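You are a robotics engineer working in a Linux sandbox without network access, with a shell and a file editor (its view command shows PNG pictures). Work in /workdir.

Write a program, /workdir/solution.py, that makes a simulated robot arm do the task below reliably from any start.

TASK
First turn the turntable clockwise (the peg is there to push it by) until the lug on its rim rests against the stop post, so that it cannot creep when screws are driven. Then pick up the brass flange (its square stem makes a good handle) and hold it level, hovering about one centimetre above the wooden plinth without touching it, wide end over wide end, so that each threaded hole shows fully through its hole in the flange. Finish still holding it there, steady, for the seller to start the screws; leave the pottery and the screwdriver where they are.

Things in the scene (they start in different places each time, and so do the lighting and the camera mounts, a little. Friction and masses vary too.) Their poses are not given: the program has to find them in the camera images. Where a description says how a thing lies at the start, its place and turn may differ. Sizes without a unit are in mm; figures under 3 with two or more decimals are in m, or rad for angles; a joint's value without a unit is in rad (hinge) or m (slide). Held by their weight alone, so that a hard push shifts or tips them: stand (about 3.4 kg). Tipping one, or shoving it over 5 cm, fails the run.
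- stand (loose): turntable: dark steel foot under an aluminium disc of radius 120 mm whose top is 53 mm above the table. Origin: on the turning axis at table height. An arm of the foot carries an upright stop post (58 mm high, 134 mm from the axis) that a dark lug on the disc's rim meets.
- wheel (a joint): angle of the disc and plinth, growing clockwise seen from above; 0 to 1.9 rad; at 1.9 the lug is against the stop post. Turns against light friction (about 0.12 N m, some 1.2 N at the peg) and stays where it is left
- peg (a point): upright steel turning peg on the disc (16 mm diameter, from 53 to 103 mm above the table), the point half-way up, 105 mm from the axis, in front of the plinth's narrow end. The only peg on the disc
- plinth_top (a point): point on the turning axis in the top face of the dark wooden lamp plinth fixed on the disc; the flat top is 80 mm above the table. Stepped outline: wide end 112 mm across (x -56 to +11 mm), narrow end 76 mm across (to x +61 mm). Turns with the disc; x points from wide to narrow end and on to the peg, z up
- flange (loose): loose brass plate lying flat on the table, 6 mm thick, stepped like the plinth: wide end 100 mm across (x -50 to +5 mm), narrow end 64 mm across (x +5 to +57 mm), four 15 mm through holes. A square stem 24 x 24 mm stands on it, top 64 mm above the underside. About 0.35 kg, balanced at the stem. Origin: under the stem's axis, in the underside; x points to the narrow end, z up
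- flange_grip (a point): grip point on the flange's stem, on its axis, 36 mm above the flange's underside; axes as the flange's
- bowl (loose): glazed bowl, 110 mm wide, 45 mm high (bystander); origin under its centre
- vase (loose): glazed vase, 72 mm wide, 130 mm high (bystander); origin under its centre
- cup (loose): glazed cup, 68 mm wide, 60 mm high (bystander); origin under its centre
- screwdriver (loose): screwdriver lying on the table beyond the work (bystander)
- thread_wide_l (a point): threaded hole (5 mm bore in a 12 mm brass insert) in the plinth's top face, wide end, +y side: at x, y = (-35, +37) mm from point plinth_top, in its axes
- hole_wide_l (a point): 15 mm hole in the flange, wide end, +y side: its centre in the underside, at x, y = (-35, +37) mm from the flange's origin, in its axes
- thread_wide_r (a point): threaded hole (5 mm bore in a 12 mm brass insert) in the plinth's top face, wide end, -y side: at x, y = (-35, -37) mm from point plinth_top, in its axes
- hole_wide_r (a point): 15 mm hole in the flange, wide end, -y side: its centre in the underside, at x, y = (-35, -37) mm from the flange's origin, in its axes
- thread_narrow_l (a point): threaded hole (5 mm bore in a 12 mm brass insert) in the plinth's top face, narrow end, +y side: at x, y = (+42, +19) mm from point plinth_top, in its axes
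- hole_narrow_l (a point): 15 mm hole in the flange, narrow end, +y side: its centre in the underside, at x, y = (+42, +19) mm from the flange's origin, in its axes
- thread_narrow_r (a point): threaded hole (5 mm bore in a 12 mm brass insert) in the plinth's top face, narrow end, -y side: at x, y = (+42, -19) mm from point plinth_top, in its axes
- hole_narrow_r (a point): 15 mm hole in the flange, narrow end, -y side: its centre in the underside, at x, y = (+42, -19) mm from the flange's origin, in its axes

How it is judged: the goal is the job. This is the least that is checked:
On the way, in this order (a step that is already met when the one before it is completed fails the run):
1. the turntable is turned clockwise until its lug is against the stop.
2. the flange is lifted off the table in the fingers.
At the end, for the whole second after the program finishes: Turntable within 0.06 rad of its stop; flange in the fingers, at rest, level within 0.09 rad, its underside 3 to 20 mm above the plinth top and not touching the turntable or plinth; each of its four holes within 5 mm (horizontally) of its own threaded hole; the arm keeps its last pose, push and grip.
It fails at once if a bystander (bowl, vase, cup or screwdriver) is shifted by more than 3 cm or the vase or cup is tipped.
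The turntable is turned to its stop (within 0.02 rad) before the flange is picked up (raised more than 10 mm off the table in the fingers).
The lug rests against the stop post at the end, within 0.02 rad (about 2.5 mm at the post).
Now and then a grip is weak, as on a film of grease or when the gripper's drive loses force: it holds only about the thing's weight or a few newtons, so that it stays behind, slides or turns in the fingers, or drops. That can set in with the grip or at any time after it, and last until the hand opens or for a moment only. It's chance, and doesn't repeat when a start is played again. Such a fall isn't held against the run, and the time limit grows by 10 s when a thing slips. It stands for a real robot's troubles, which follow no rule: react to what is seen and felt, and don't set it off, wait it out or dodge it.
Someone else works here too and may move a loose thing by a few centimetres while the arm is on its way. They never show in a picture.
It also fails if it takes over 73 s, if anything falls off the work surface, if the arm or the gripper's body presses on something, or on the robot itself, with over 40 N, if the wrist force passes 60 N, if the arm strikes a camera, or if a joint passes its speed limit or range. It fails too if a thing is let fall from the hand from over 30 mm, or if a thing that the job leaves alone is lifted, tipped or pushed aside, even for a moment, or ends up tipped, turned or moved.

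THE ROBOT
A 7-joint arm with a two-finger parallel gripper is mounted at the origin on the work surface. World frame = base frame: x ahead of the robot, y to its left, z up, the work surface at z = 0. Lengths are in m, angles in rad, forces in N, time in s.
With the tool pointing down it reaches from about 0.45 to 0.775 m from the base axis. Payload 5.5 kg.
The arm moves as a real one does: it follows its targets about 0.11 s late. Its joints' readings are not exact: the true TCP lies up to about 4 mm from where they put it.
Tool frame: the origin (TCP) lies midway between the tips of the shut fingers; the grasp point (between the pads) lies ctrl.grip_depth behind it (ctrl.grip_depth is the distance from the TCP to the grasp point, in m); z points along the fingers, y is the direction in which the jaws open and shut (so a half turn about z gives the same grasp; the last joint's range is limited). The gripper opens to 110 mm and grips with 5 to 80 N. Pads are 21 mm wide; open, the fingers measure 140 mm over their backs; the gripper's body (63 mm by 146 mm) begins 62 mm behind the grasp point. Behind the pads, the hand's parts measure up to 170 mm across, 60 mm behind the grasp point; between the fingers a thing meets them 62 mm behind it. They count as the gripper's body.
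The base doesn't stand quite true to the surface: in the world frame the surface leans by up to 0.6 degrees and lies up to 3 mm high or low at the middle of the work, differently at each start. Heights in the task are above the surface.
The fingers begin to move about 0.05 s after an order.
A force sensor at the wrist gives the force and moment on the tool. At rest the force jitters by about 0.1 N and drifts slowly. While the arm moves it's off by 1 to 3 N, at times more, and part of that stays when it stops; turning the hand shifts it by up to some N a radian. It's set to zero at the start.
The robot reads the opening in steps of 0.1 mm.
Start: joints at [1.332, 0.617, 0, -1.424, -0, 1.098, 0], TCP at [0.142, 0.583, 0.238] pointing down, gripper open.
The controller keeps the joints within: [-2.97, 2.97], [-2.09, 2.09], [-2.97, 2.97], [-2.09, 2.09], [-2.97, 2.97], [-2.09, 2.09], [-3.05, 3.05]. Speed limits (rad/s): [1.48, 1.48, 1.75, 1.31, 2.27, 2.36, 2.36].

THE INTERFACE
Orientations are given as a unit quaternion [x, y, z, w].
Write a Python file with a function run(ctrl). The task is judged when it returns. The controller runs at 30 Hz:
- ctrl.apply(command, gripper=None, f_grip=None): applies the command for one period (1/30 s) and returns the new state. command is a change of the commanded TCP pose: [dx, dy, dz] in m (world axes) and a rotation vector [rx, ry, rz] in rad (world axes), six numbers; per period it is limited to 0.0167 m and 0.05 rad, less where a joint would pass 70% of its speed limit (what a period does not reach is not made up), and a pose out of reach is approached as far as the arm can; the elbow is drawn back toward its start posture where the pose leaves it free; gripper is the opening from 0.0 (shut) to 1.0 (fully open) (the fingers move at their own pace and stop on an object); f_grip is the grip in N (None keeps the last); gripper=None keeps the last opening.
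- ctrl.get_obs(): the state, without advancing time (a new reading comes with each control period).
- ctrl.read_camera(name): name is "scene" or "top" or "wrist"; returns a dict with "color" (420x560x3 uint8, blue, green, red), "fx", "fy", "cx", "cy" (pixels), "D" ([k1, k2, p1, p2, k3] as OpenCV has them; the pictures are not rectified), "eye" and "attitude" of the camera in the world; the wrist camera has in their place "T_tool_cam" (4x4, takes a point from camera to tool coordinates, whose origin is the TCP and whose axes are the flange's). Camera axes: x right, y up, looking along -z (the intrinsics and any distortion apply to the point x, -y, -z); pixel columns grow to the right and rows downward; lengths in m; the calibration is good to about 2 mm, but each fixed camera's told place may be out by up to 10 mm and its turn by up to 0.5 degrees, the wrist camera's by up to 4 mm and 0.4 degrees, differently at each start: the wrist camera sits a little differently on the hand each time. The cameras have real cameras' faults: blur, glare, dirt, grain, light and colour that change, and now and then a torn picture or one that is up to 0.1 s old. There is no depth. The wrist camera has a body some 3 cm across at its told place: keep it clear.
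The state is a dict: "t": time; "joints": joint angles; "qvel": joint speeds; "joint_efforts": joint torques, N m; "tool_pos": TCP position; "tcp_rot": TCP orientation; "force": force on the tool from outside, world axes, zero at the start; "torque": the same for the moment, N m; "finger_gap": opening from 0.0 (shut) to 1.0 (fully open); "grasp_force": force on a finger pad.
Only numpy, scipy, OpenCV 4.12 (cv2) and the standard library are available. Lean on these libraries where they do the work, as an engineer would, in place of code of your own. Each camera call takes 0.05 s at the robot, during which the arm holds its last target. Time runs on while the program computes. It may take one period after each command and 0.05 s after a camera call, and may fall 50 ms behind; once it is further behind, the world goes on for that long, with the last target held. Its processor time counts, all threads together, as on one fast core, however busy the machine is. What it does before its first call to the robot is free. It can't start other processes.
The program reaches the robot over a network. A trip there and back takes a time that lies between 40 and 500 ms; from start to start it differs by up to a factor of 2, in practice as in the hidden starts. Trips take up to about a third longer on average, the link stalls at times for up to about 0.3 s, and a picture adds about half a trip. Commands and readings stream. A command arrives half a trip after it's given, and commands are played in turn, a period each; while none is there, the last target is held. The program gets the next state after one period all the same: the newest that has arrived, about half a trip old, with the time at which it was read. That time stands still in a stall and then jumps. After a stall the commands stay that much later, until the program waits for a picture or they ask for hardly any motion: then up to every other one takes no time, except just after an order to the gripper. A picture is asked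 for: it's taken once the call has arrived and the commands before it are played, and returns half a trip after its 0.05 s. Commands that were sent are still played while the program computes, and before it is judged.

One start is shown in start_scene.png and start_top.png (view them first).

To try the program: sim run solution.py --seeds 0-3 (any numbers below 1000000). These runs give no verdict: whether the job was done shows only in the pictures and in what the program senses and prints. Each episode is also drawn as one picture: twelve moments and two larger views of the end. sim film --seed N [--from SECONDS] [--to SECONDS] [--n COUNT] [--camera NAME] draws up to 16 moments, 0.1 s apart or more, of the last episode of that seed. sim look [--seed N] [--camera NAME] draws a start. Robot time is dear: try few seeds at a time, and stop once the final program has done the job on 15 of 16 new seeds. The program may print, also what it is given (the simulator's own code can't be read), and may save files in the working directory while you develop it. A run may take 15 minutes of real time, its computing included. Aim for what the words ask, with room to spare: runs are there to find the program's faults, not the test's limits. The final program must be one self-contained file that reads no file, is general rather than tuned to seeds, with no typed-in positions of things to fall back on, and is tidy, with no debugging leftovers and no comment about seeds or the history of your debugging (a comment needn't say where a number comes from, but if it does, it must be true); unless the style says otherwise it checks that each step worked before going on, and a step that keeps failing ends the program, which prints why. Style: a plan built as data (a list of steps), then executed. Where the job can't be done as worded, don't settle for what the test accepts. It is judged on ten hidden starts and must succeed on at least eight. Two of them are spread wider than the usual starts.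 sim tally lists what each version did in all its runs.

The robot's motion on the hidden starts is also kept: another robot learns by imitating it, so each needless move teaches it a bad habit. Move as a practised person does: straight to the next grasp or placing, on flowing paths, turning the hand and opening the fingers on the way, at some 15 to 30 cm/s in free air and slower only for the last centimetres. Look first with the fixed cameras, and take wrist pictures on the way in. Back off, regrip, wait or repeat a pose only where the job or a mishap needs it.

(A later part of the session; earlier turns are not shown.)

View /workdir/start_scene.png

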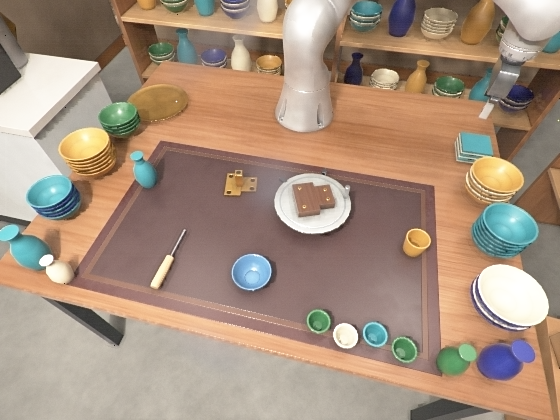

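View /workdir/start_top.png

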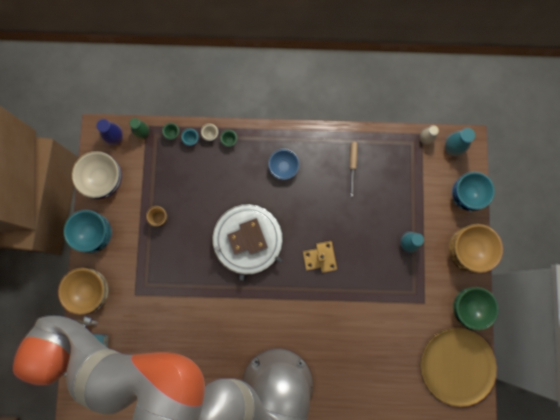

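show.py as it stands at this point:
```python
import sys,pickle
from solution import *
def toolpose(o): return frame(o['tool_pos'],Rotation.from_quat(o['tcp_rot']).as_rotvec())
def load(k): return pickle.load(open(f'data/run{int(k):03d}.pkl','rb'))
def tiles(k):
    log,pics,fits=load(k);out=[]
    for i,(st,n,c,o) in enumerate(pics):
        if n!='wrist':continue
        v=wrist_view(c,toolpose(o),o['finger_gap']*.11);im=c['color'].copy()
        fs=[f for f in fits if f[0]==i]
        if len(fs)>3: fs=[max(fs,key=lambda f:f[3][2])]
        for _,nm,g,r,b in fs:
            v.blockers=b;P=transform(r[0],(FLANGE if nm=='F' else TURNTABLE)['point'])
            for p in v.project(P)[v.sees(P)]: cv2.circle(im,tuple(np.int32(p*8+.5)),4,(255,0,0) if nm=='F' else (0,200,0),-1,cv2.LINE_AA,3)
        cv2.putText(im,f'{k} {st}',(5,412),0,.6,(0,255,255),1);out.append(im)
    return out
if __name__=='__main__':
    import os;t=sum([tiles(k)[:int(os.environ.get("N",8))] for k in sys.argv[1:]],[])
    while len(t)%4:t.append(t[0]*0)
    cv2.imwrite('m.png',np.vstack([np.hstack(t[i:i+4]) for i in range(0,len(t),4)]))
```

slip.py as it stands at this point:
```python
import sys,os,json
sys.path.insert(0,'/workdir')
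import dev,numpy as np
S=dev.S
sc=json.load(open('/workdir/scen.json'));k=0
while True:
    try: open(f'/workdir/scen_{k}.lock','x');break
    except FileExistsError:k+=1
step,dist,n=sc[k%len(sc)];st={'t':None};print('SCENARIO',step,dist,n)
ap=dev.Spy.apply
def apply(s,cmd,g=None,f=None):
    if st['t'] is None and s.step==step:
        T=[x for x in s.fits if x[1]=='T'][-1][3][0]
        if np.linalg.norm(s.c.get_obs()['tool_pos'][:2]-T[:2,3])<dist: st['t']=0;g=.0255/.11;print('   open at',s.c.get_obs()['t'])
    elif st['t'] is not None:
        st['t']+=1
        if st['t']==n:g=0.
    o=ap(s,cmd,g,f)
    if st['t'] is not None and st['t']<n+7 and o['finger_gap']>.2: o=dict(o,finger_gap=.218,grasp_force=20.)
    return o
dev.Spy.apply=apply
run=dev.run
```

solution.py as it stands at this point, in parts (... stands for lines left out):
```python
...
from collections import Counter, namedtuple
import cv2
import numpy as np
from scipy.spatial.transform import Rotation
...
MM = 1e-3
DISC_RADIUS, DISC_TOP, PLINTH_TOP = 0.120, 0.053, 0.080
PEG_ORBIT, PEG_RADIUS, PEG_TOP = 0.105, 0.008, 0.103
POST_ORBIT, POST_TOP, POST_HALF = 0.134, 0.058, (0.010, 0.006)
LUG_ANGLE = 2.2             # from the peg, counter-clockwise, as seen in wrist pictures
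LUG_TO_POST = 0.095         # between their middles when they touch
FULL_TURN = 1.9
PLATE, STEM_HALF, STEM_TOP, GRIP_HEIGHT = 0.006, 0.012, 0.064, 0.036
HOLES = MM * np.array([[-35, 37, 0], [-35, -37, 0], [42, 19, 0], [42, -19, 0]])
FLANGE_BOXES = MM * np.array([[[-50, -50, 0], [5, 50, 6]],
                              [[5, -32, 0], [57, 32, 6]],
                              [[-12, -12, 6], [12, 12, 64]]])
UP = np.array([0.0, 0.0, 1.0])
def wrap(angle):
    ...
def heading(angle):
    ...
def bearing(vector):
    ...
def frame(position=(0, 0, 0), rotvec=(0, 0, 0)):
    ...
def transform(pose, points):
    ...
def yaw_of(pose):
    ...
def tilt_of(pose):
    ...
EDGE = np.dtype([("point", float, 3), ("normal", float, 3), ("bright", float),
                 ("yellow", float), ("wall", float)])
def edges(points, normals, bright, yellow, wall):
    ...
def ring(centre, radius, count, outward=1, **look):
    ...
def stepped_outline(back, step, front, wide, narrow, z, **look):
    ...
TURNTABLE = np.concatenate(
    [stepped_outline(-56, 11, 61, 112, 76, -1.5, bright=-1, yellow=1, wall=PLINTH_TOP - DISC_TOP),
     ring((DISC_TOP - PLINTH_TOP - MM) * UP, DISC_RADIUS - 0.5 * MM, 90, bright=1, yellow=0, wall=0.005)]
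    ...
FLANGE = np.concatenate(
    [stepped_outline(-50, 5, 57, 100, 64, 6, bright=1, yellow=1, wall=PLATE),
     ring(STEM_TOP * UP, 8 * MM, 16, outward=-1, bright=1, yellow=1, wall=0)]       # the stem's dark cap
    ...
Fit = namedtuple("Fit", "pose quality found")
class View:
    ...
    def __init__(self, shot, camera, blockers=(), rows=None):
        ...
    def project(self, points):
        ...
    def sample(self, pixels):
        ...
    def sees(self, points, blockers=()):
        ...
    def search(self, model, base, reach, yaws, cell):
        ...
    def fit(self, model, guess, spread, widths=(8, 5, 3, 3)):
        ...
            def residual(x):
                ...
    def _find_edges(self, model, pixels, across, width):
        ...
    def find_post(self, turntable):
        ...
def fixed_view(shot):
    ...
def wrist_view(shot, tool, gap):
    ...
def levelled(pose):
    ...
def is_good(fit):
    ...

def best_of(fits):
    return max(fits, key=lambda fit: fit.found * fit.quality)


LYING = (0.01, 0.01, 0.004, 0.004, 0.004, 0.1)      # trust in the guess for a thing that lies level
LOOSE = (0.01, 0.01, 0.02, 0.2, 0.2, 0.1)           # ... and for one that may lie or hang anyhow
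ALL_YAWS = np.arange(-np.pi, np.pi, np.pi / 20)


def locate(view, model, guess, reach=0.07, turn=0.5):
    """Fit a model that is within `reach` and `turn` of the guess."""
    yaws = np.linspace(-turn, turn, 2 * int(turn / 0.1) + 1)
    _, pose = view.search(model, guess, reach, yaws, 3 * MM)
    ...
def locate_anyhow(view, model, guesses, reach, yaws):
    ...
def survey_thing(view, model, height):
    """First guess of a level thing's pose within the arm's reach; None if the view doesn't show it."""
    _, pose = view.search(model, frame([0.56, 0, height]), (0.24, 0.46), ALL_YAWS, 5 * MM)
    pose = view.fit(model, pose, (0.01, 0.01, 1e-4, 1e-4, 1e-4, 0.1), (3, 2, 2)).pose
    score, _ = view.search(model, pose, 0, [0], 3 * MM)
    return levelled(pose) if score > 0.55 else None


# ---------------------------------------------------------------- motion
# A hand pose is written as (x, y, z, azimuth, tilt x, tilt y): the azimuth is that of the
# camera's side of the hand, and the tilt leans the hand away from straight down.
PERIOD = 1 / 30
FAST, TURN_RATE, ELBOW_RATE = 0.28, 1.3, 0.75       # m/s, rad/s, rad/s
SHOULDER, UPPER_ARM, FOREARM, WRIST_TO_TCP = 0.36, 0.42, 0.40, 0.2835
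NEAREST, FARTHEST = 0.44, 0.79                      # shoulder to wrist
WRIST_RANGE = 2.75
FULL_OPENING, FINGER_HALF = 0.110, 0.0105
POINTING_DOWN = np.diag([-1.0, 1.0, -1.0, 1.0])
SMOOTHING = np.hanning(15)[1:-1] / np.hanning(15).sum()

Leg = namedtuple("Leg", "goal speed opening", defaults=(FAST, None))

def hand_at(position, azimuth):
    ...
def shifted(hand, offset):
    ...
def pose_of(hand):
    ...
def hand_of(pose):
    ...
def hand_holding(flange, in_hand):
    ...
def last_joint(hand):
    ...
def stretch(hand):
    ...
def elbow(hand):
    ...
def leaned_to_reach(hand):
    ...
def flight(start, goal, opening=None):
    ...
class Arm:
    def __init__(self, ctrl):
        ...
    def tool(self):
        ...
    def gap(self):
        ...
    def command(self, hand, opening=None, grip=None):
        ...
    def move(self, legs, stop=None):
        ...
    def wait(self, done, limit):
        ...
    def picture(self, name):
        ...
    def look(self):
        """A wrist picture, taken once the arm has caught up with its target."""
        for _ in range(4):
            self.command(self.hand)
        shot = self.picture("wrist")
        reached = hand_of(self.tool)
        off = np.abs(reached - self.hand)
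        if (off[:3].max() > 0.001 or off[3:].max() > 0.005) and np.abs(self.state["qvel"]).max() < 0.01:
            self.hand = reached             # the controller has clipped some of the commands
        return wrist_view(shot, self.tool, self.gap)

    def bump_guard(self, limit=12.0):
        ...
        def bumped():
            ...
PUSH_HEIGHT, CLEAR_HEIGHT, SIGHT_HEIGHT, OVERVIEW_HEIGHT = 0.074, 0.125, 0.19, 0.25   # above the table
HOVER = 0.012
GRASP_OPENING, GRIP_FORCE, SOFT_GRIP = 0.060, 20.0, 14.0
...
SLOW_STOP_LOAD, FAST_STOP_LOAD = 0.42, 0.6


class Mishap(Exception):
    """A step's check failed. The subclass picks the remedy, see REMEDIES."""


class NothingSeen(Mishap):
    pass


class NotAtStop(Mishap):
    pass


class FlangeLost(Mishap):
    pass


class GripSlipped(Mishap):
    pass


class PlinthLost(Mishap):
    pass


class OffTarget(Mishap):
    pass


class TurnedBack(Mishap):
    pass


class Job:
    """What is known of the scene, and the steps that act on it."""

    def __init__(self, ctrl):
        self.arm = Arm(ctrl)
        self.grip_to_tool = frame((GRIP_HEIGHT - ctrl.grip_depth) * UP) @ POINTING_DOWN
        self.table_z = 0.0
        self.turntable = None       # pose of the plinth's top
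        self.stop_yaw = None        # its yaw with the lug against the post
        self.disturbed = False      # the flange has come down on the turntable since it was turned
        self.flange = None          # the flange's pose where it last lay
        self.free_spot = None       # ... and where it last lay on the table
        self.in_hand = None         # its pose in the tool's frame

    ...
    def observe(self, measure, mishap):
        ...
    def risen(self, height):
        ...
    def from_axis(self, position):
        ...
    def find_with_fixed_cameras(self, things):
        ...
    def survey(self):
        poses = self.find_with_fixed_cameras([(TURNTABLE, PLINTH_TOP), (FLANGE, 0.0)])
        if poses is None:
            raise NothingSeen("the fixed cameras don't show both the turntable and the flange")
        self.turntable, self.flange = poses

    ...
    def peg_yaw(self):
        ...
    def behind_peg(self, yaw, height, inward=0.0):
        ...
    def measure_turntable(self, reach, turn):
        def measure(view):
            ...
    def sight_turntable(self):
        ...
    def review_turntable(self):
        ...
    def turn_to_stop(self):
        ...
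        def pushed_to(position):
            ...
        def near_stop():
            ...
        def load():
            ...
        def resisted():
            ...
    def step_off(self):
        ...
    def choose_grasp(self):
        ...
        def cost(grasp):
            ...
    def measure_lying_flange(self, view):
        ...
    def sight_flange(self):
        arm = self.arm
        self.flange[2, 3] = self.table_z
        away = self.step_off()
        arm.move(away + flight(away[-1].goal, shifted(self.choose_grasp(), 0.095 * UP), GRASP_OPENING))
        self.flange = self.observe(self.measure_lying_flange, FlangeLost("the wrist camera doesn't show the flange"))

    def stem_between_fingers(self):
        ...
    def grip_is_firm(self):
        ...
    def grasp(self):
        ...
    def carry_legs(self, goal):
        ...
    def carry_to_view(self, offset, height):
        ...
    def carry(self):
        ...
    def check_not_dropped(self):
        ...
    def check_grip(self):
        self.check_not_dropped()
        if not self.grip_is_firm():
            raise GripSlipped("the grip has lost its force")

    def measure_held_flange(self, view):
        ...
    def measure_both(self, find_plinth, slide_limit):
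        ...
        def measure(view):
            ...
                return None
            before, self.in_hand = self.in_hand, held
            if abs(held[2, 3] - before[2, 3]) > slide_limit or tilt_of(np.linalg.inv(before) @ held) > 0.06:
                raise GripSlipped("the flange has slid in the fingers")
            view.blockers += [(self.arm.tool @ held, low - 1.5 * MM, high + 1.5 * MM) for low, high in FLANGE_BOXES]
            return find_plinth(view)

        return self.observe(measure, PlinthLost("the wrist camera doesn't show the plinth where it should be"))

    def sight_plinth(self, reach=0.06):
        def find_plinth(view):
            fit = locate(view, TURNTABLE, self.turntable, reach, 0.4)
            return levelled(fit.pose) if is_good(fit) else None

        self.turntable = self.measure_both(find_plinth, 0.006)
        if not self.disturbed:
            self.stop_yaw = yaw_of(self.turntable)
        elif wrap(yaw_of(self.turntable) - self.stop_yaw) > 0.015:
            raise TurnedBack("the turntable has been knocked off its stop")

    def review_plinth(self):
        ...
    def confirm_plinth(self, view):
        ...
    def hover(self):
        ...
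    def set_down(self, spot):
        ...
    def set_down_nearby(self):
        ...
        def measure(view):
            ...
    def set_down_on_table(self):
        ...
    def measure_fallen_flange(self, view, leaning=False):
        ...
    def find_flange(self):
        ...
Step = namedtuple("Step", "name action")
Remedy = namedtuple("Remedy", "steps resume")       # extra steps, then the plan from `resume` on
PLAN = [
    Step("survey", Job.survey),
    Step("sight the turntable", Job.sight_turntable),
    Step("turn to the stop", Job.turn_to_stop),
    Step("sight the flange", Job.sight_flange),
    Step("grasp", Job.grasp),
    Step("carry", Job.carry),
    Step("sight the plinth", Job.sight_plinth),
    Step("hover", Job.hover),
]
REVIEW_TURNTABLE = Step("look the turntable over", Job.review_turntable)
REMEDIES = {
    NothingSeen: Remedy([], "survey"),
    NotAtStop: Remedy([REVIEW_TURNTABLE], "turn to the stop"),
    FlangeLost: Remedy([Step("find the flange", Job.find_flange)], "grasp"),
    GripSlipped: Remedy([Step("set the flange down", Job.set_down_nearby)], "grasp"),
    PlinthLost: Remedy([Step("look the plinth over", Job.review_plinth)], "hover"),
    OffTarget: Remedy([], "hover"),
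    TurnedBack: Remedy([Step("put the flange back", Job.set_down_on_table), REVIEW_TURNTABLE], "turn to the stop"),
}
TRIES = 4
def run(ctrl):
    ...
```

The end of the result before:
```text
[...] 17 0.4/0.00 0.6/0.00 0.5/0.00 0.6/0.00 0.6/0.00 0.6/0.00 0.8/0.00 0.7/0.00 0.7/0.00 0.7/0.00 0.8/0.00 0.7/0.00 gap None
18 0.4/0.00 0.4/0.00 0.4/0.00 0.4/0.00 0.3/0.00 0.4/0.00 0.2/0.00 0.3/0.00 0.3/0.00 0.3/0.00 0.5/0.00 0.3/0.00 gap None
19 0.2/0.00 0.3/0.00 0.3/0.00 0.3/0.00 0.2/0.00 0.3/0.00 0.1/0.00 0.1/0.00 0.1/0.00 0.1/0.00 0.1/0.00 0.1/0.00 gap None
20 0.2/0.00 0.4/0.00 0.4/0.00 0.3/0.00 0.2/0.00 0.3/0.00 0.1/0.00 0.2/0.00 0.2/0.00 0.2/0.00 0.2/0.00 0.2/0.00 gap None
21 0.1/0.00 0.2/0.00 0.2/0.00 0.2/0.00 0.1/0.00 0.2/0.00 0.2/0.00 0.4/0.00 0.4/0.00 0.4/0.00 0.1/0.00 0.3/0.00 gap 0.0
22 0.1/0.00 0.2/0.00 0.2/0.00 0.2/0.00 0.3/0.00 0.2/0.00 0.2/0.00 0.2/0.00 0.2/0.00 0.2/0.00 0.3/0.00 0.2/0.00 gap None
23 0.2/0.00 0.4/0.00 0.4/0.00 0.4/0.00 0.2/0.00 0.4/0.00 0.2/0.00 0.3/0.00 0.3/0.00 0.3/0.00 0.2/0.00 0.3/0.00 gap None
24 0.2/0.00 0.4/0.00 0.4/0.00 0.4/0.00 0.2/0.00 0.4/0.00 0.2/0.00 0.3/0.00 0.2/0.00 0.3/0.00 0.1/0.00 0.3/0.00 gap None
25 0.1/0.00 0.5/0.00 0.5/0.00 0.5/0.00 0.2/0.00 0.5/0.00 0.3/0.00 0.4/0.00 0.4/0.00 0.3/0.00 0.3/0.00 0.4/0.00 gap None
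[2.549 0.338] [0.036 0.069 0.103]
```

```bash
cd /workdir; python3 -c "
from show import *
np.set_printoptions(precision=3,suppress=True,linewidth=220)
for k in (11,12,13,15,17):
  log,pics,fits=load(k)
  for st,n,c,o in pics:
    if n!='wrist':continue
    pre=[l for l in log if l[3]['t']<o['t']];post=[l for l in log if l[3]['t']>o['t']]
    cmd=pics[0][3]['tool_pos']+sum(l[1][:3] for l in pre)
    print(k,st.ljust(20),'dt %.2f'%(o['t']-pre[-1][3]['t']),'vs cmd',(o['tool_pos']-cmd)*1e3,'prev',(pre[-1][3]['tool_pos']-cmd)*1e3,o['qvel'])
"
```

```text
11 sight the turntable  dt 0.15 vs cmd [-0.005 -0.006 -0.002] prev [-0.266  0.364  0.038] [-0.026 -0.003  0.031  0.    -0.018 -0.004  0.014]
11 sight the flange     dt 0.35 vs cmd [ 0.003 -0.    -0.002] prev [2.852 7.691 0.132] [ 0.009  0.    -0.011 -0.     0.01   0.001 -0.01 ]
11 sight the plinth     dt 0.15 vs cmd [-0.088 -0.017 -0.09 ] prev [-0.123 -0.269 -0.1  ] [-0.028 -0.003  0.035 -0.    -0.028 -0.002  0.024]
11 hover                dt 0.22 vs cmd [-0.094 -0.019 -0.083] prev [-0.194  0.001  0.695] [-0.022 -0.002  0.029  0.001 -0.026 -0.003  0.02 ]
12 sight the turntable  dt 0.13 vs cmd [-0.003  0.009 -0.003] prev [0.093 0.399 0.034] [-0.058 -0.007  0.068 -0.    -0.035 -0.005  0.03 ]
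12 sight the flange     dt 0.13 vs cmd [ 0.005 -0.007 -0.01 ] prev [-0.119 -0.338 -0.031] [-0.026 -0.003  0.038  0.002 -0.034  0.001  0.025]
12 sight the plinth     dt 0.23 vs cmd [-0.095  0.047 -0.113] prev [ 0.204  1.672 -0.132] [ 0.025 -0.002 -0.031 -0.     0.024 -0.    -0.021]
12 hover                dt 0.12 vs cmd [-0.109  0.053 -0.106] prev [-0.138  0.07  -0.033] [ 0.022 -0.002 -0.028 -0.001  0.025 -0.003 -0.019]
13 sight the turntable  dt 0.35 vs cmd [-0.005 -0.004 -0.004] prev [-9.774 11.072  1.643] [-0.017 -0.001  0.022  0.    -0.013 -0.     0.01 ]
13 sight the flange     dt 0.12 vs cmd [-0.012 -0.008 -0.007] prev [-0.046  0.138 -0.018] [-0.027 -0.004  0.039 -0.    -0.035 -0.002  0.024]
13 sight the plinth     dt 0.34 vs cmd [-0.104 -0.045 -0.121] prev [  0.853 -13.415  -0.096] [ 0.047 -0.008 -0.065  0.     0.052 -0.006 -0.041]
13 hover                dt 0.12 vs cmd [-0.103 -0.048 -0.12 ] prev [-0.133 -0.061 -0.083] [ 0.032 -0.004 -0.047 -0.     0.043 -0.004 -0.03 ]
15 sight the turntable  dt 0.27 vs cmd [-0.017 -0.005 -0.008] prev [-0.48   5.099  0.368] [-0.054 -0.009  0.072  0.001 -0.045 -0.007  0.037]
15 sight the flange     dt 0.13 vs cmd [-0.008 -0.003 -0.008] prev [-0.009 -0.215 -0.024] [-0.013 -0.001  0.02   0.001 -0.018 -0.001  0.013]
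15 sight the plinth     dt 0.21 vs cmd [-0.116  0.046 -0.141] prev [-0.035  1.326 -0.175] [ 0.055 -0.013 -0.078  0.001  0.064 -0.01  -0.05 ]
15 hover                dt 0.13 vs cmd [-0.113  0.048 -0.124] prev [-0.132  0.055 -0.075] [ 0.04  -0.007 -0.057 -0.001  0.049 -0.008 -0.036]
17 sight the turntable  dt 0.12 vs cmd [-0.008 -0.008 -0.006] prev [-0.215  0.206  0.018] [-0.053 -0.007  0.069  0.    -0.044 -0.004  0.035]
17 sight the flange     dt 0.35 vs cmd [-0.005 -0.005 -0.002] prev [ 3.387 12.37   0.215] [-0.006 -0.     0.006  0.001 -0.006  0.     0.001]
17 sight the plinth     dt 0.25 vs cmd [-0.098 -0.024 -0.099] prev [-0.201 -2.453 -0.102] [ 0.076 -0.02  -0.103  0.     0.081 -0.016 -0.066]
17 hover                dt 0.14 vs cmd [-0.096 -0.017 -0.088] prev [-0.128 -0.025 -0.036] [ 0.042 -0.008 -0.055 -0.     0.048 -0.008 -0.038]
```

```bash
cd /workdir; python3 - <<'E'
s=open('solution.py').read()
s=s.replace('''        if (off[:3].max() > 0.001 or off[3:].max() > 0.005) and np.abs(self.state["qvel"]).max() < 0.01:''','''        if off[:3].max() > 0.001 or off[3:].max() > 0.005:''')
s=s.replace("WRIST_RANGE = 2.75","WRIST_RANGE = 2.6                                   # of the last joint, with room for the elbow's swing")
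open('solution.py','w').write(s)
t=open('slip.py').read()
t=t.replace("run=dev.run","""if step=='back':
    sp=S.Job.sight_plinth;done=[]
    def fake(job):
        if not done: done.append(1);job.disturbed=True;job.stop_yaw-=.1
        sp(job)
    i=[p.name for p in S.PLAN].index('sight the plinth');S.PLAN[i]=S.PLAN[i]._replace(action=fake)
run=dev.run""")
open('slip.py','w').write(t)
E
echo '[["carry",0.115,5],["carry",0.095,5],["carry",0.2,2],["back",0,0]]' > scen.json; rm -f scen_*.lock; sim run slip.py --seeds 24-27 | grep -v "fit [TF]"; python3 -c "
from show import *
t=[]
for k in (27,28,29,30):
    log,pics,fits=load(k);names=[p[0] for p in pics if p[1]=='wrist'];x=tiles(k)
    x=x[2:6];t+=x+[x[0]*0]*(4-len(x))
cv2.imwrite('m.png',np.vstack([np.hstack(t[i:i+4]) for i in range(0,len(t),4)]))"
```

View /workdir/m.png

```text
seed 24: ran (17.97 s, 0.88 s of it while the program computed)
  peaks (forces smoothed over 0.04 s; joint_speed as a share of its limit): {'wrist_N': 7.97, 'joint_speed': 0.52}; upsets: ['flange was moved 35 mm at 2.6 s']
  printed:
    SCENARIO carry 0.2 2
    0.00 survey
    0.65 sight the turntable
         post 1.092
    3.88 turn to the stop
    6.65 sight the flange
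    8.28 grasp
    9.73 carry
       open at 10.4333
    11.32 sight the plinth
    'sight the plinth' failed: the flange has slid in the fingers
    11.72 set the flange down
    13.53 grasp
    14.53 carry
    15.22 sight the plinth
    15.59 hover
    Holding the flange: holes within 0.7 mm of their threads, 11.9 mm above the plinth
    16.66 end
    saved run 27
seed 25: ran (22.17 s, 2.17 s of it while the program computed)
  peaks (forces smoothed over 0.04 s; joint_speed as a share of its limit): {'wrist_N': 6.58, 'joint_speed': 0.44}
  printed:
    SCENARIO carry 0.115 5
    0.00 survey
    0.61 sight the turntable
         post 1.172
    2.62 turn to the stop
    5.58 sight the flange
    8.25 grasp
    9.60 carry
       open at 11.675
    'carry' failed: the flange slipped out of the fingers
    12.00 find the flange
    15.92 grasp
    17.86 carry
    19.48 sight the plinth
    19.85 hover
    Holding the flange: holes within 0.3 mm of their threads, 12.2 mm above the plinth
    20.84 end
    saved run 29
seed 26: ran (19.6 s, 1.34 s of it while the program computed)
  peaks (forces smoothed over 0.04 s; joint_speed as a share of its limit): {'wrist_N': 6.72, 'joint_speed': 0.5}
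  printed:
    SCENARIO carry 0.095 5
    0.00 survey
    0.60 sight the turntable
         post 1.6400000000000001
    3.06 turn to the stop
    6.12 sight the flange
    9.21 grasp
    10.52 carry
       open at 12.6417
    'carry' failed: the grip has lost its force
    12.95 set the flange down
    'set the flange down' failed: the flange slipped out of the fingers
    13.22 find the flange
    14.74 grasp
    16.14 carry
    16.88 sight the plinth
    17.26 hover
    Holding the flange: holes within 0.2 mm of their threads, 11.5 mm above the plinth
    18.27 end
    saved run 28
seed 27: ran (31.91 s, 1.12 s of it while the program computed)
  peaks (forces smoothed over 0.04 s; joint_speed as a share of its limit): {'wrist_N': 5.93, 'joint_speed': 0.48}; upsets: ['flange was moved 32 mm at 2.1 s']
  printed:
    SCENARIO back 0 0
    0.00 survey
    0.60 sight the turntable
         post 1.204
    4.28 turn to the stop
    6.94 sight the flange
    9.41 grasp
    10.74 carry
    13.47 sight the plinth
    'sight the plinth' failed: the turntable has been knocked off its stop
    13.93 put the flange back
    17.89 look the turntable over
         post 0.008
    21.07 turn to the stop
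    22.77 sight the flange
    25.23 grasp
    26.49 carry
    29.23 sight the plinth
    29.55 hover
    Holding the flange: holes within 0.9 mm of their threads, 12.7 mm above the plinth
    30.59 end
    saved run 30
seed 24 drawn, picture: /workdir/pics/film_34_24.png
seed 25 drawn, picture: /workdir/pics/film_34_25.png
seed 26 drawn, picture: /workdir/pics/film_34_26.png
seed 27 drawn, picture: /workdir/pics/film_34_27.png
4 run
```

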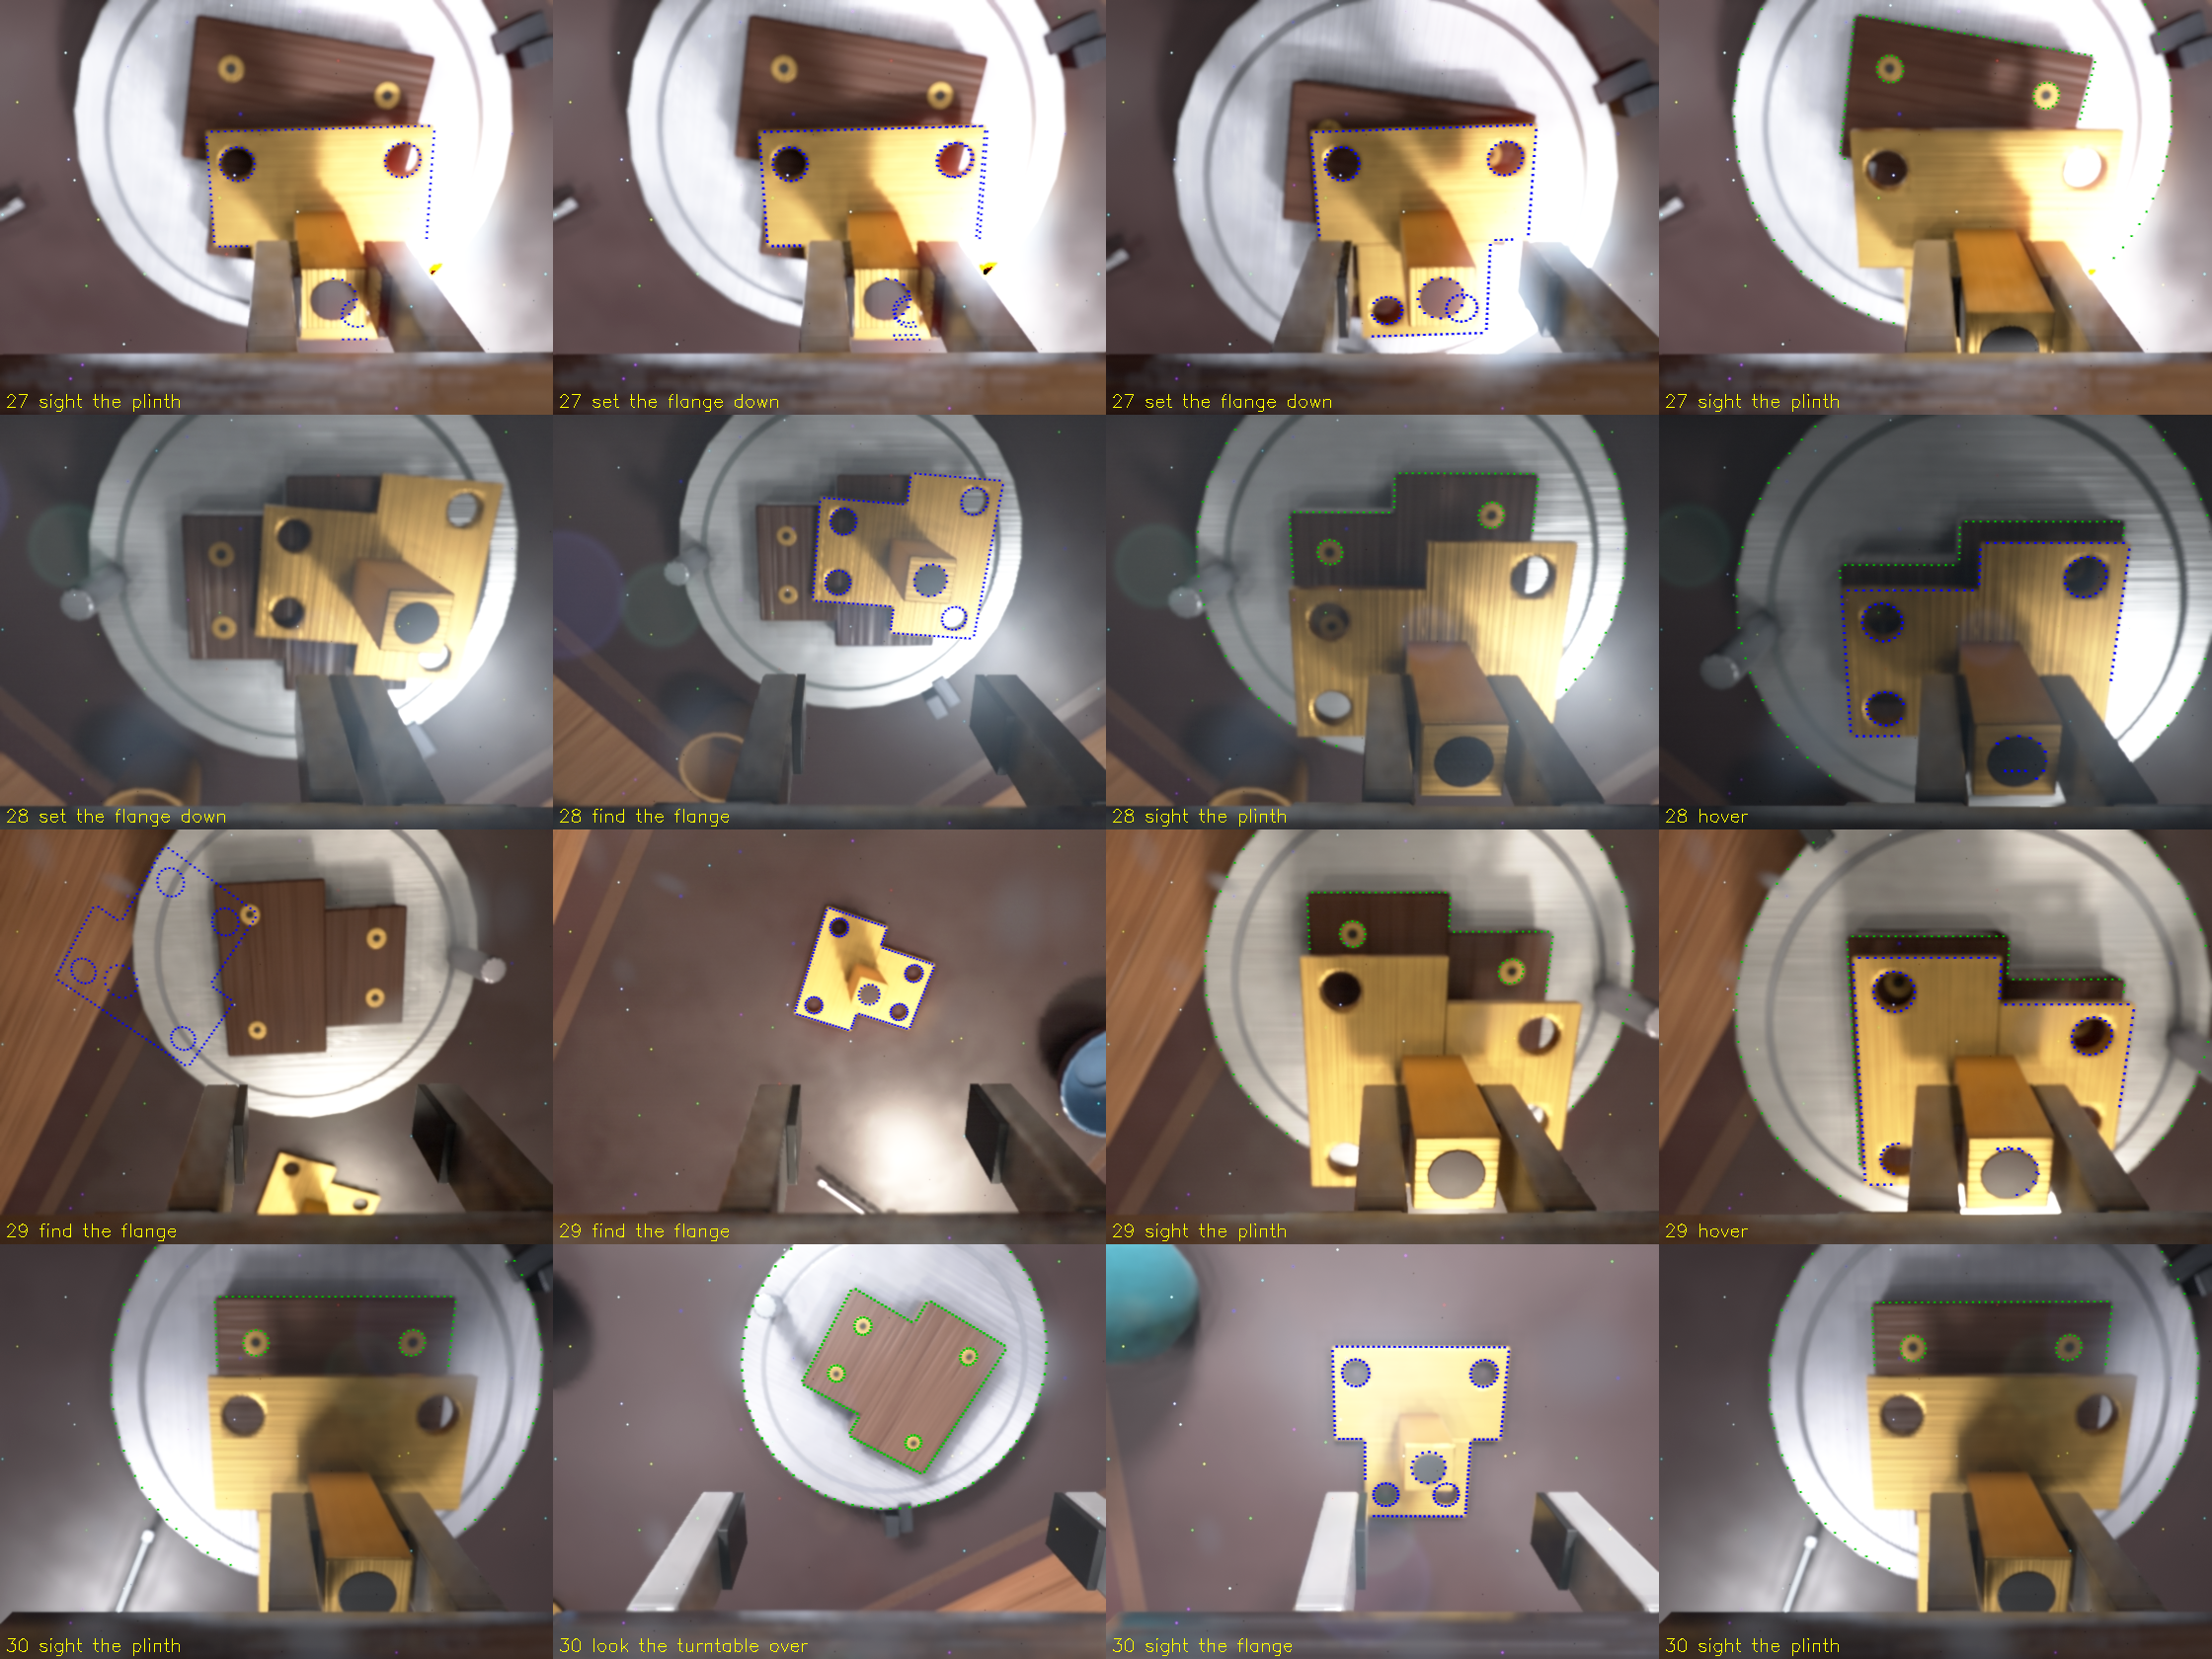

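```bash
cd /workdir; python3 - <<'E'
import re
s=open('solution.py').read()
docs={'NothingSeen':'The fixed cameras gave no first guess.','NotAtStop':"The turntable's stop was not seen or not felt.",'FlangeLost':'The flange is neither in the fingers nor where it was thought to lie.','GripSlipped':'The flange is still in the fingers, but not held as it should be.','PlinthLost':'The plinth is not where it was thought to be.','OffTarget':'The flange hovers out of place.','TurnedBack':'The lug has left the post.'}
for k,d in docs.items(): s=s.replace(f"class {k}(Mishap):\n    pass",f'class {k}(Mishap):\n    """{d}"""')
s=s.replace('''view.search(model, frame([0.56, 0, height]), (0.24, 0.46), ALL_YAWS, 5 * MM)''','''view.search(model, frame([*WORK_AREA.mean(0), height]), np.ptp(WORK_AREA, axis=0) / 2, ALL_YAWS, 5 * MM)''')
s=s.replace('''ALL_YAWS = np''','''WORK_AREA = np.array([[0.32, -0.46], [0.80, 0.46]])  # corners of the region that is searched
ALL_YAWS = np''')
s=s.replace("pose within the arm's reach; None","pose in the work area; None")
s=s.replace("# the flange has come down on the turntable since it was turned","# the flange may have come down on it since it was turned")
open('solution.py','w').write(s)
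E
awk 'length>120{print FILENAME": "FNR}' solution.py; sed -n '/^# -* motion/,/def step_off/p' solution.py; python3 -m pyflakes solution.py 2>&1 | head
```

```text
# ---------------------------------------------------------------- motion
# A hand pose is written as (x, y, z, azimuth, tilt x, tilt y): the azimuth is that of the
# camera's side of the hand, and the tilt leans the hand away from straight down.
PERIOD = 1 / 30
FAST, TURN_RATE, ELBOW_RATE = 0.28, 1.3, 0.75       # m/s, rad/s, rad/s
SHOULDER, UPPER_ARM, FOREARM, WRIST_TO_TCP = 0.36, 0.42, 0.40, 0.2835
NEAREST, FARTHEST = 0.44, 0.79                      # shoulder to wrist
WRIST_RANGE = 2.6                                   # of the last joint, with room for the elbow's swing
FULL_OPENING, FINGER_HALF = 0.110, 0.0105
POINTING_DOWN = np.diag([-1.0, 1.0, -1.0, 1.0])
SMOOTHING = np.hanning(15)[1:-1] / np.hanning(15).sum()

Leg = namedtuple("Leg", "goal speed opening", defaults=(FAST, None))


def hand_at(position, azimuth):
    return np.array([*position, azimuth, 0.0, 0.0])


def shifted(hand, offset):
    return hand + [*offset, 0, 0, 0]


def pose_of(hand):
    return frame(hand[:3], [*hand[4:], 0]) @ frame(rotvec=hand[3] * UP) @ POINTING_DOWN


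def hand_of(pose):
    """The hand coordinates of a tool pose, with the last joint within half a turn of its middle."""
    tilt = np.cross(UP, -pose[:3, 2]) / np.sinc(tilt_of(pose @ POINTING_DOWN) / np.pi)
    azimuth = yaw_of(frame(rotvec=-tilt) @ pose @ POINTING_DOWN)
    return np.array([*pose[:3, 3], bearing(pose[:3, 3]) + wrap(azimuth - bearing(pose[:3, 3])), *tilt[:2]])


def hand_holding(flange, in_hand):
    """The hand that brings the held flange to the given pose."""
    return hand_of(flange @ np.linalg.inv(in_hand))


def last_joint(hand):
    return bearing(hand) - hand[3]


def stretch(hand):
    """Distance from the shoulder to the wrist."""
    return np.linalg.norm(hand[:3] - WRIST_TO_TCP * pose_of(hand)[:3, 2] - SHOULDER * UP)


def elbow(hand):
    cosine = (stretch(hand) ** 2 - UPPER_ARM ** 2 - FOREARM ** 2) / (2 * UPPER_ARM * FOREARM)
    return np.arccos(np.clip(cosine, -1, 1))


def leaned_to_reach(hand):
    """Lean the hand toward or away from the base as far as the arm needs to get there."""
    short = np.clip(stretch(hand), NEAREST, FARTHEST) - stretch(hand)
    lean = np.cross(UP, heading(bearing(hand))) * short / WRIST_TO_TCP
    return hand + [0, 0, 0, 0, *lean[:2]]


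def flight(start, goal, opening=None):
    """Legs straight to the goal, bowed outward only as far as is needed to pass the base."""
    shares = np.linspace(0, 1, 9)[1:]
    line = start + shares[:, None] * (goal - start)
    radii = np.hypot(line[:, 0], line[:, 1])
    least = min(NEAREST + 0.02, np.hypot(*start[:2]), radii[-1])
    arch = 4 * shares * (1 - shares)
    bow = max(0, ((least - radii[:-1]) / arch[:-1]).max())
    line[:, :2] *= (1 + bow * arch / radii)[:, None]
    return [Leg(point, FAST, opening) for point in line]


class Arm:
    def __init__(self, ctrl):
        self.ctrl, self.state = ctrl, ctrl.get_obs()
        self.hand = hand_of(self.tool)      # the pose last commanded
        self.delay = 0.0                    # the least time a picture has taken: a measure of the link's delay

    @property
    def tool(self):
        return frame(self.state["tool_pos"], Rotation.from_quat(self.state["tcp_rot"]).as_rotvec())

    @property
    def gap(self):
        return self.state["finger_gap"] * FULL_OPENING

    def command(self, hand, opening=None, grip=None):
        turn = Rotation.from_matrix(pose_of(hand)[:3, :3] @ pose_of(self.hand)[:3, :3].T).as_rotvec()
        self.state = self.ctrl.apply(np.append(hand[:3] - self.hand[:3], turn),
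                                     None if opening is None else opening / FULL_OPENING, grip)
        self.hand = hand

    def move(self, legs, stop=None):
        """Run through the legs in one smooth motion. Returns False if `stop()` cut it short."""
        points = np.array([self.hand] + [leg.goal for leg in legs])
        times = [0.0]
        for a, b, leg in zip(points, points[1:], legs):
            times.append(times[-1] + max(np.linalg.norm(b[:3] - a[:3]) / leg.speed,
                                         np.linalg.norm(b[3:] - a[3:]) / TURN_RATE,
                                         abs(last_joint(b) - last_joint(a)) / TURN_RATE,
                                         abs(elbow(b) - elbow(a)) / ELBOW_RATE, 1e-6))
        taps = len(SMOOTHING)
        clock = np.arange(2 - taps, np.ceil(times[-1] / PERIOD) + taps) * PERIOD
        path = np.stack([np.convolve(np.interp(clock, times, column), SMOOTHING, "valid")
                         for column in points.T], 1)
        opening = None
        for hand, now in zip(path, clock[taps // 2:]):
            wanted = legs[np.clip(np.searchsorted(times, now) - 1, 0, len(legs) - 1)].opening
            self.command(hand, wanted if wanted != opening else None)
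            opening = wanted
            if stop and stop():
                return False
        return True

    def wait(self, done, limit):
        """Hold still until `done()`, for at most `limit` s beyond the link's delay."""
        for _ in range(int((limit + self.delay) / PERIOD)):
            if done():
                return True
            self.command(self.hand)
        return done()

    def picture(self, name):
        before = self.ctrl.get_obs()["t"]
        shot = self.ctrl.read_camera(name)
        self.state = self.ctrl.get_obs()
        self.delay = min(self.delay or np.inf, max(self.state["t"] - before, 0.1))
        return shot

    def look(self):
        """A wrist picture, taken once the arm has caught up with its target."""
        for _ in range(4):
            self.command(self.hand)
        shot = self.picture("wrist")
        reached = hand_of(self.tool)
        off = np.abs(reached - self.hand)
        if off[:3].max() > 0.001 or off[3:].max() > 0.005:
            self.hand = reached             # the controller has clipped some of the commands
        return wrist_view(shot, self.tool, self.gap)

    def bump_guard(self, limit=12.0):
        """A test that turns true once the force has changed by `limit` for two readings running."""
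        before, changes = self.state["force"].copy(), [0.0]

        def bumped():
            changes.append(np.linalg.norm(self.state["force"] - before))
            return min(changes[-2:]) > limit

        return bumped


# ---------------------------------------------------------------- the job
PUSH_HEIGHT, CLEAR_HEIGHT, SIGHT_HEIGHT, OVERVIEW_HEIGHT = 0.074, 0.125, 0.19, 0.25   # above the table
HOVER = 0.012
GRASP_OPENING, GRIP_FORCE, SOFT_GRIP = 0.060, 20.0, 14.0
# Wrist moments, N m. Pushing the disc slowly takes under 0.3, at full speed under 0.5; against the
# stop the load jumps to 0.6 or more, where the turntable's foot begins to give way.
SLOW_STOP_LOAD, FAST_STOP_LOAD = 0.42, 0.6


class Mishap(Exception):
    """A step's check failed. The subclass picks the remedy, see REMEDIES."""


class NothingSeen(Mishap):
    """The fixed cameras gave no first guess."""


class NotAtStop(Mishap):
    """The turntable's stop was not seen or not felt."""


class FlangeLost(Mishap):
    """The flange is neither in the fingers nor where it was thought to lie."""


class GripSlipped(Mishap):
    """The flange is still in the fingers, but not held as it should be."""


class PlinthLost(Mishap):
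    """The plinth is not where it was thought to be."""


class OffTarget(Mishap):
    """The flange hovers out of place."""


class TurnedBack(Mishap):
    """The lug has left the post."""


class Job:
    """What is known of the scene, and the steps that act on it."""

    def __init__(self, ctrl):
        self.arm = Arm(ctrl)
        self.grip_to_tool = frame((GRIP_HEIGHT - ctrl.grip_depth) * UP) @ POINTING_DOWN
        self.table_z = 0.0
        self.turntable = None       # pose of the plinth's top
        self.stop_yaw = None        # its yaw with the lug against the post
        self.disturbed = False      # the flange may have come down on it since it was turned
        self.flange = None          # the flange's pose where it last lay
        self.free_spot = None       # ... and where it last lay on the table
        self.in_hand = None         # its pose in the tool's frame

    # ---- shared
    def observe(self, measure, mishap):
        """What `measure` makes of a wrist picture. One spoilt picture is simply taken again."""
        for _ in range(2):
            result = measure(self.arm.look())
            if result is not None:
                return result
        raise mishap

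    def risen(self, height):
        """The hand straight above where it is, at least `height` above the table."""
        hand = self.arm.hand
        return shifted(hand, max(0, self.table_z + height - hand[2]) * UP)

    def from_axis(self, position):
        return np.linalg.norm(position[:2] - self.turntable[:2, 3])

    def find_with_fixed_cameras(self, things):
        """Poses of (model, height) pairs; the scene camera stands in for what the top one misses."""
        poses = [None] * len(things)
        for name in ("top", "scene"):
            view = fixed_view(self.arm.picture(name))
            poses = [survey_thing(view, *thing) if pose is None else pose for thing, pose in zip(things, poses)]
            if all(pose is not None for pose in poses):
                return poses
        return None

    def survey(self):
        poses = self.find_with_fixed_cameras([(TURNTABLE, PLINTH_TOP), (FLANGE, 0.0)])
        if poses is None:
            raise NothingSeen("the fixed cameras don't show both the turntable and the flange")
        self.turntable, self.flange = poses

    # ---- turning the turntable
    def peg_yaw(self):
        """The plinth's yaw, unwrapped so that the hand can follow the peg from there."""
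        middle = bearing(self.turntable[:3, 3]) + np.pi / 2 + 0.3
        return middle + wrap(yaw_of(self.turntable) - middle)

    def behind_peg(self, yaw, height, inward=0.0):
        """The hand with the side of its shut fingers against the peg, were the plinth at `yaw`."""
        place = (self.turntable[:3, 3] + (PEG_ORBIT - inward) * heading(yaw)
                 + (PEG_RADIUS + FINGER_HALF) * heading(yaw + np.pi / 2))
        return leaned_to_reach(hand_at([*place[:2], self.table_z + height], yaw - np.pi / 2))

    def measure_turntable(self, reach, turn):
        def measure(view):
            fit = locate(view, TURNTABLE, self.turntable, reach, turn)
            if not is_good(fit):
                return None
            self.turntable = levelled(fit.pose)
            self.table_z = fit.pose[2, 3] - PLINTH_TOP
            return view.find_post(self.turntable)

        to_go = self.observe(measure, NotAtStop("the wrist camera doesn't show the turntable and its post"))
        self.stop_yaw = self.peg_yaw() - to_go

    def sight_turntable(self):
        arm, surveyed = self.arm, self.turntable[:2, 3]
        arm.move(flight(arm.hand, self.behind_peg(self.peg_yaw() + 0.2, SIGHT_HEIGHT, inward=0.02), FULL_OPENING))
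        self.measure_turntable(0.07, 0.5)
        camera_error = self.turntable[:2, 3] - surveyed
        if np.linalg.norm(camera_error) < 0.025:        # more than that, and it has been moved
            self.flange[:2, 3] += camera_error

    def review_turntable(self):
        arm = self.arm
        away = self.step_off()
        overview = self.behind_peg(self.peg_yaw() + 0.5, OVERVIEW_HEIGHT, inward=0.08)
        arm.move(away + flight(away[-1].goal, overview, FULL_OPENING))
        self.measure_turntable(0.10, np.pi)

    def turn_to_stop(self):
        arm = self.arm
        first_touch = self.peg_yaw()
        start = first_touch + 0.014 / PEG_ORBIT
        slow = self.stop_yaw + 0.003 / PEG_ORBIT
        creep = np.clip(0.002 / arm.delay, 0.004, 0.012)
        legs = [Leg(self.behind_peg(start + 0.03, CLEAR_HEIGHT), 0.22, 0.0),
                Leg(self.behind_peg(start, PUSH_HEIGHT), 0.16, 0.0)]
        for yaw in np.linspace(start, slow, 25)[1:]:
            speed = np.clip(np.sqrt(0.5 * (yaw - slow) * PEG_ORBIT), 0.03, 0.13)     # so that it can't coast
            if yaw > first_touch - 0.006 / PEG_ORBIT:
                speed = min(speed, 0.05)
            legs.append(Leg(self.behind_peg(yaw, PUSH_HEIGHT), speed, 0.0))
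        legs.append(Leg(self.behind_peg(self.stop_yaw - 0.012 / PEG_ORBIT, PUSH_HEIGHT), creep, 0.0))

        def pushed_to(position):
            yaw = bearing(position - self.turntable[:3, 3]) - np.arctan2(PEG_RADIUS + FINGER_HALF, PEG_ORBIT)
            return self.stop_yaw + wrap(yaw - self.stop_yaw)

        def near_stop():
            return abs(pushed_to(arm.tool[:3, 3]) - self.stop_yaw) < 0.010 / PEG_ORBIT

        def load():
            return arm.state["torque"] @ arm.tool[:3, 1]        # far less noisy than the force

        bumped, at_rest, loads = arm.bump_guard(), load(), {}

        def resisted():
            loads[arm.state["t"]] = load() - at_rest            # by time: a stalled link repeats readings
            count, limit = (2, SLOW_STOP_LOAD) if near_stop() else (8, FAST_STOP_LOAD)
            return bumped() or min(list(loads.values())[-count:]) > limit

        if arm.move(legs, resisted):
            raise NotAtStop("the stop was not felt")
        if not near_stop():
            raise NotAtStop("the fingers met something where the stop was not expected")
        overrun = pushed_to(arm.tool[:3, 3]) - pushed_to(arm.hand[:3])
        self.stop_yaw -= 0.7 * overrun                          # the foot has turned by most of it
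        self.turntable = frame(self.turntable[:3, 3], self.stop_yaw * UP)
        self.disturbed = False

    def step_off(self):
```

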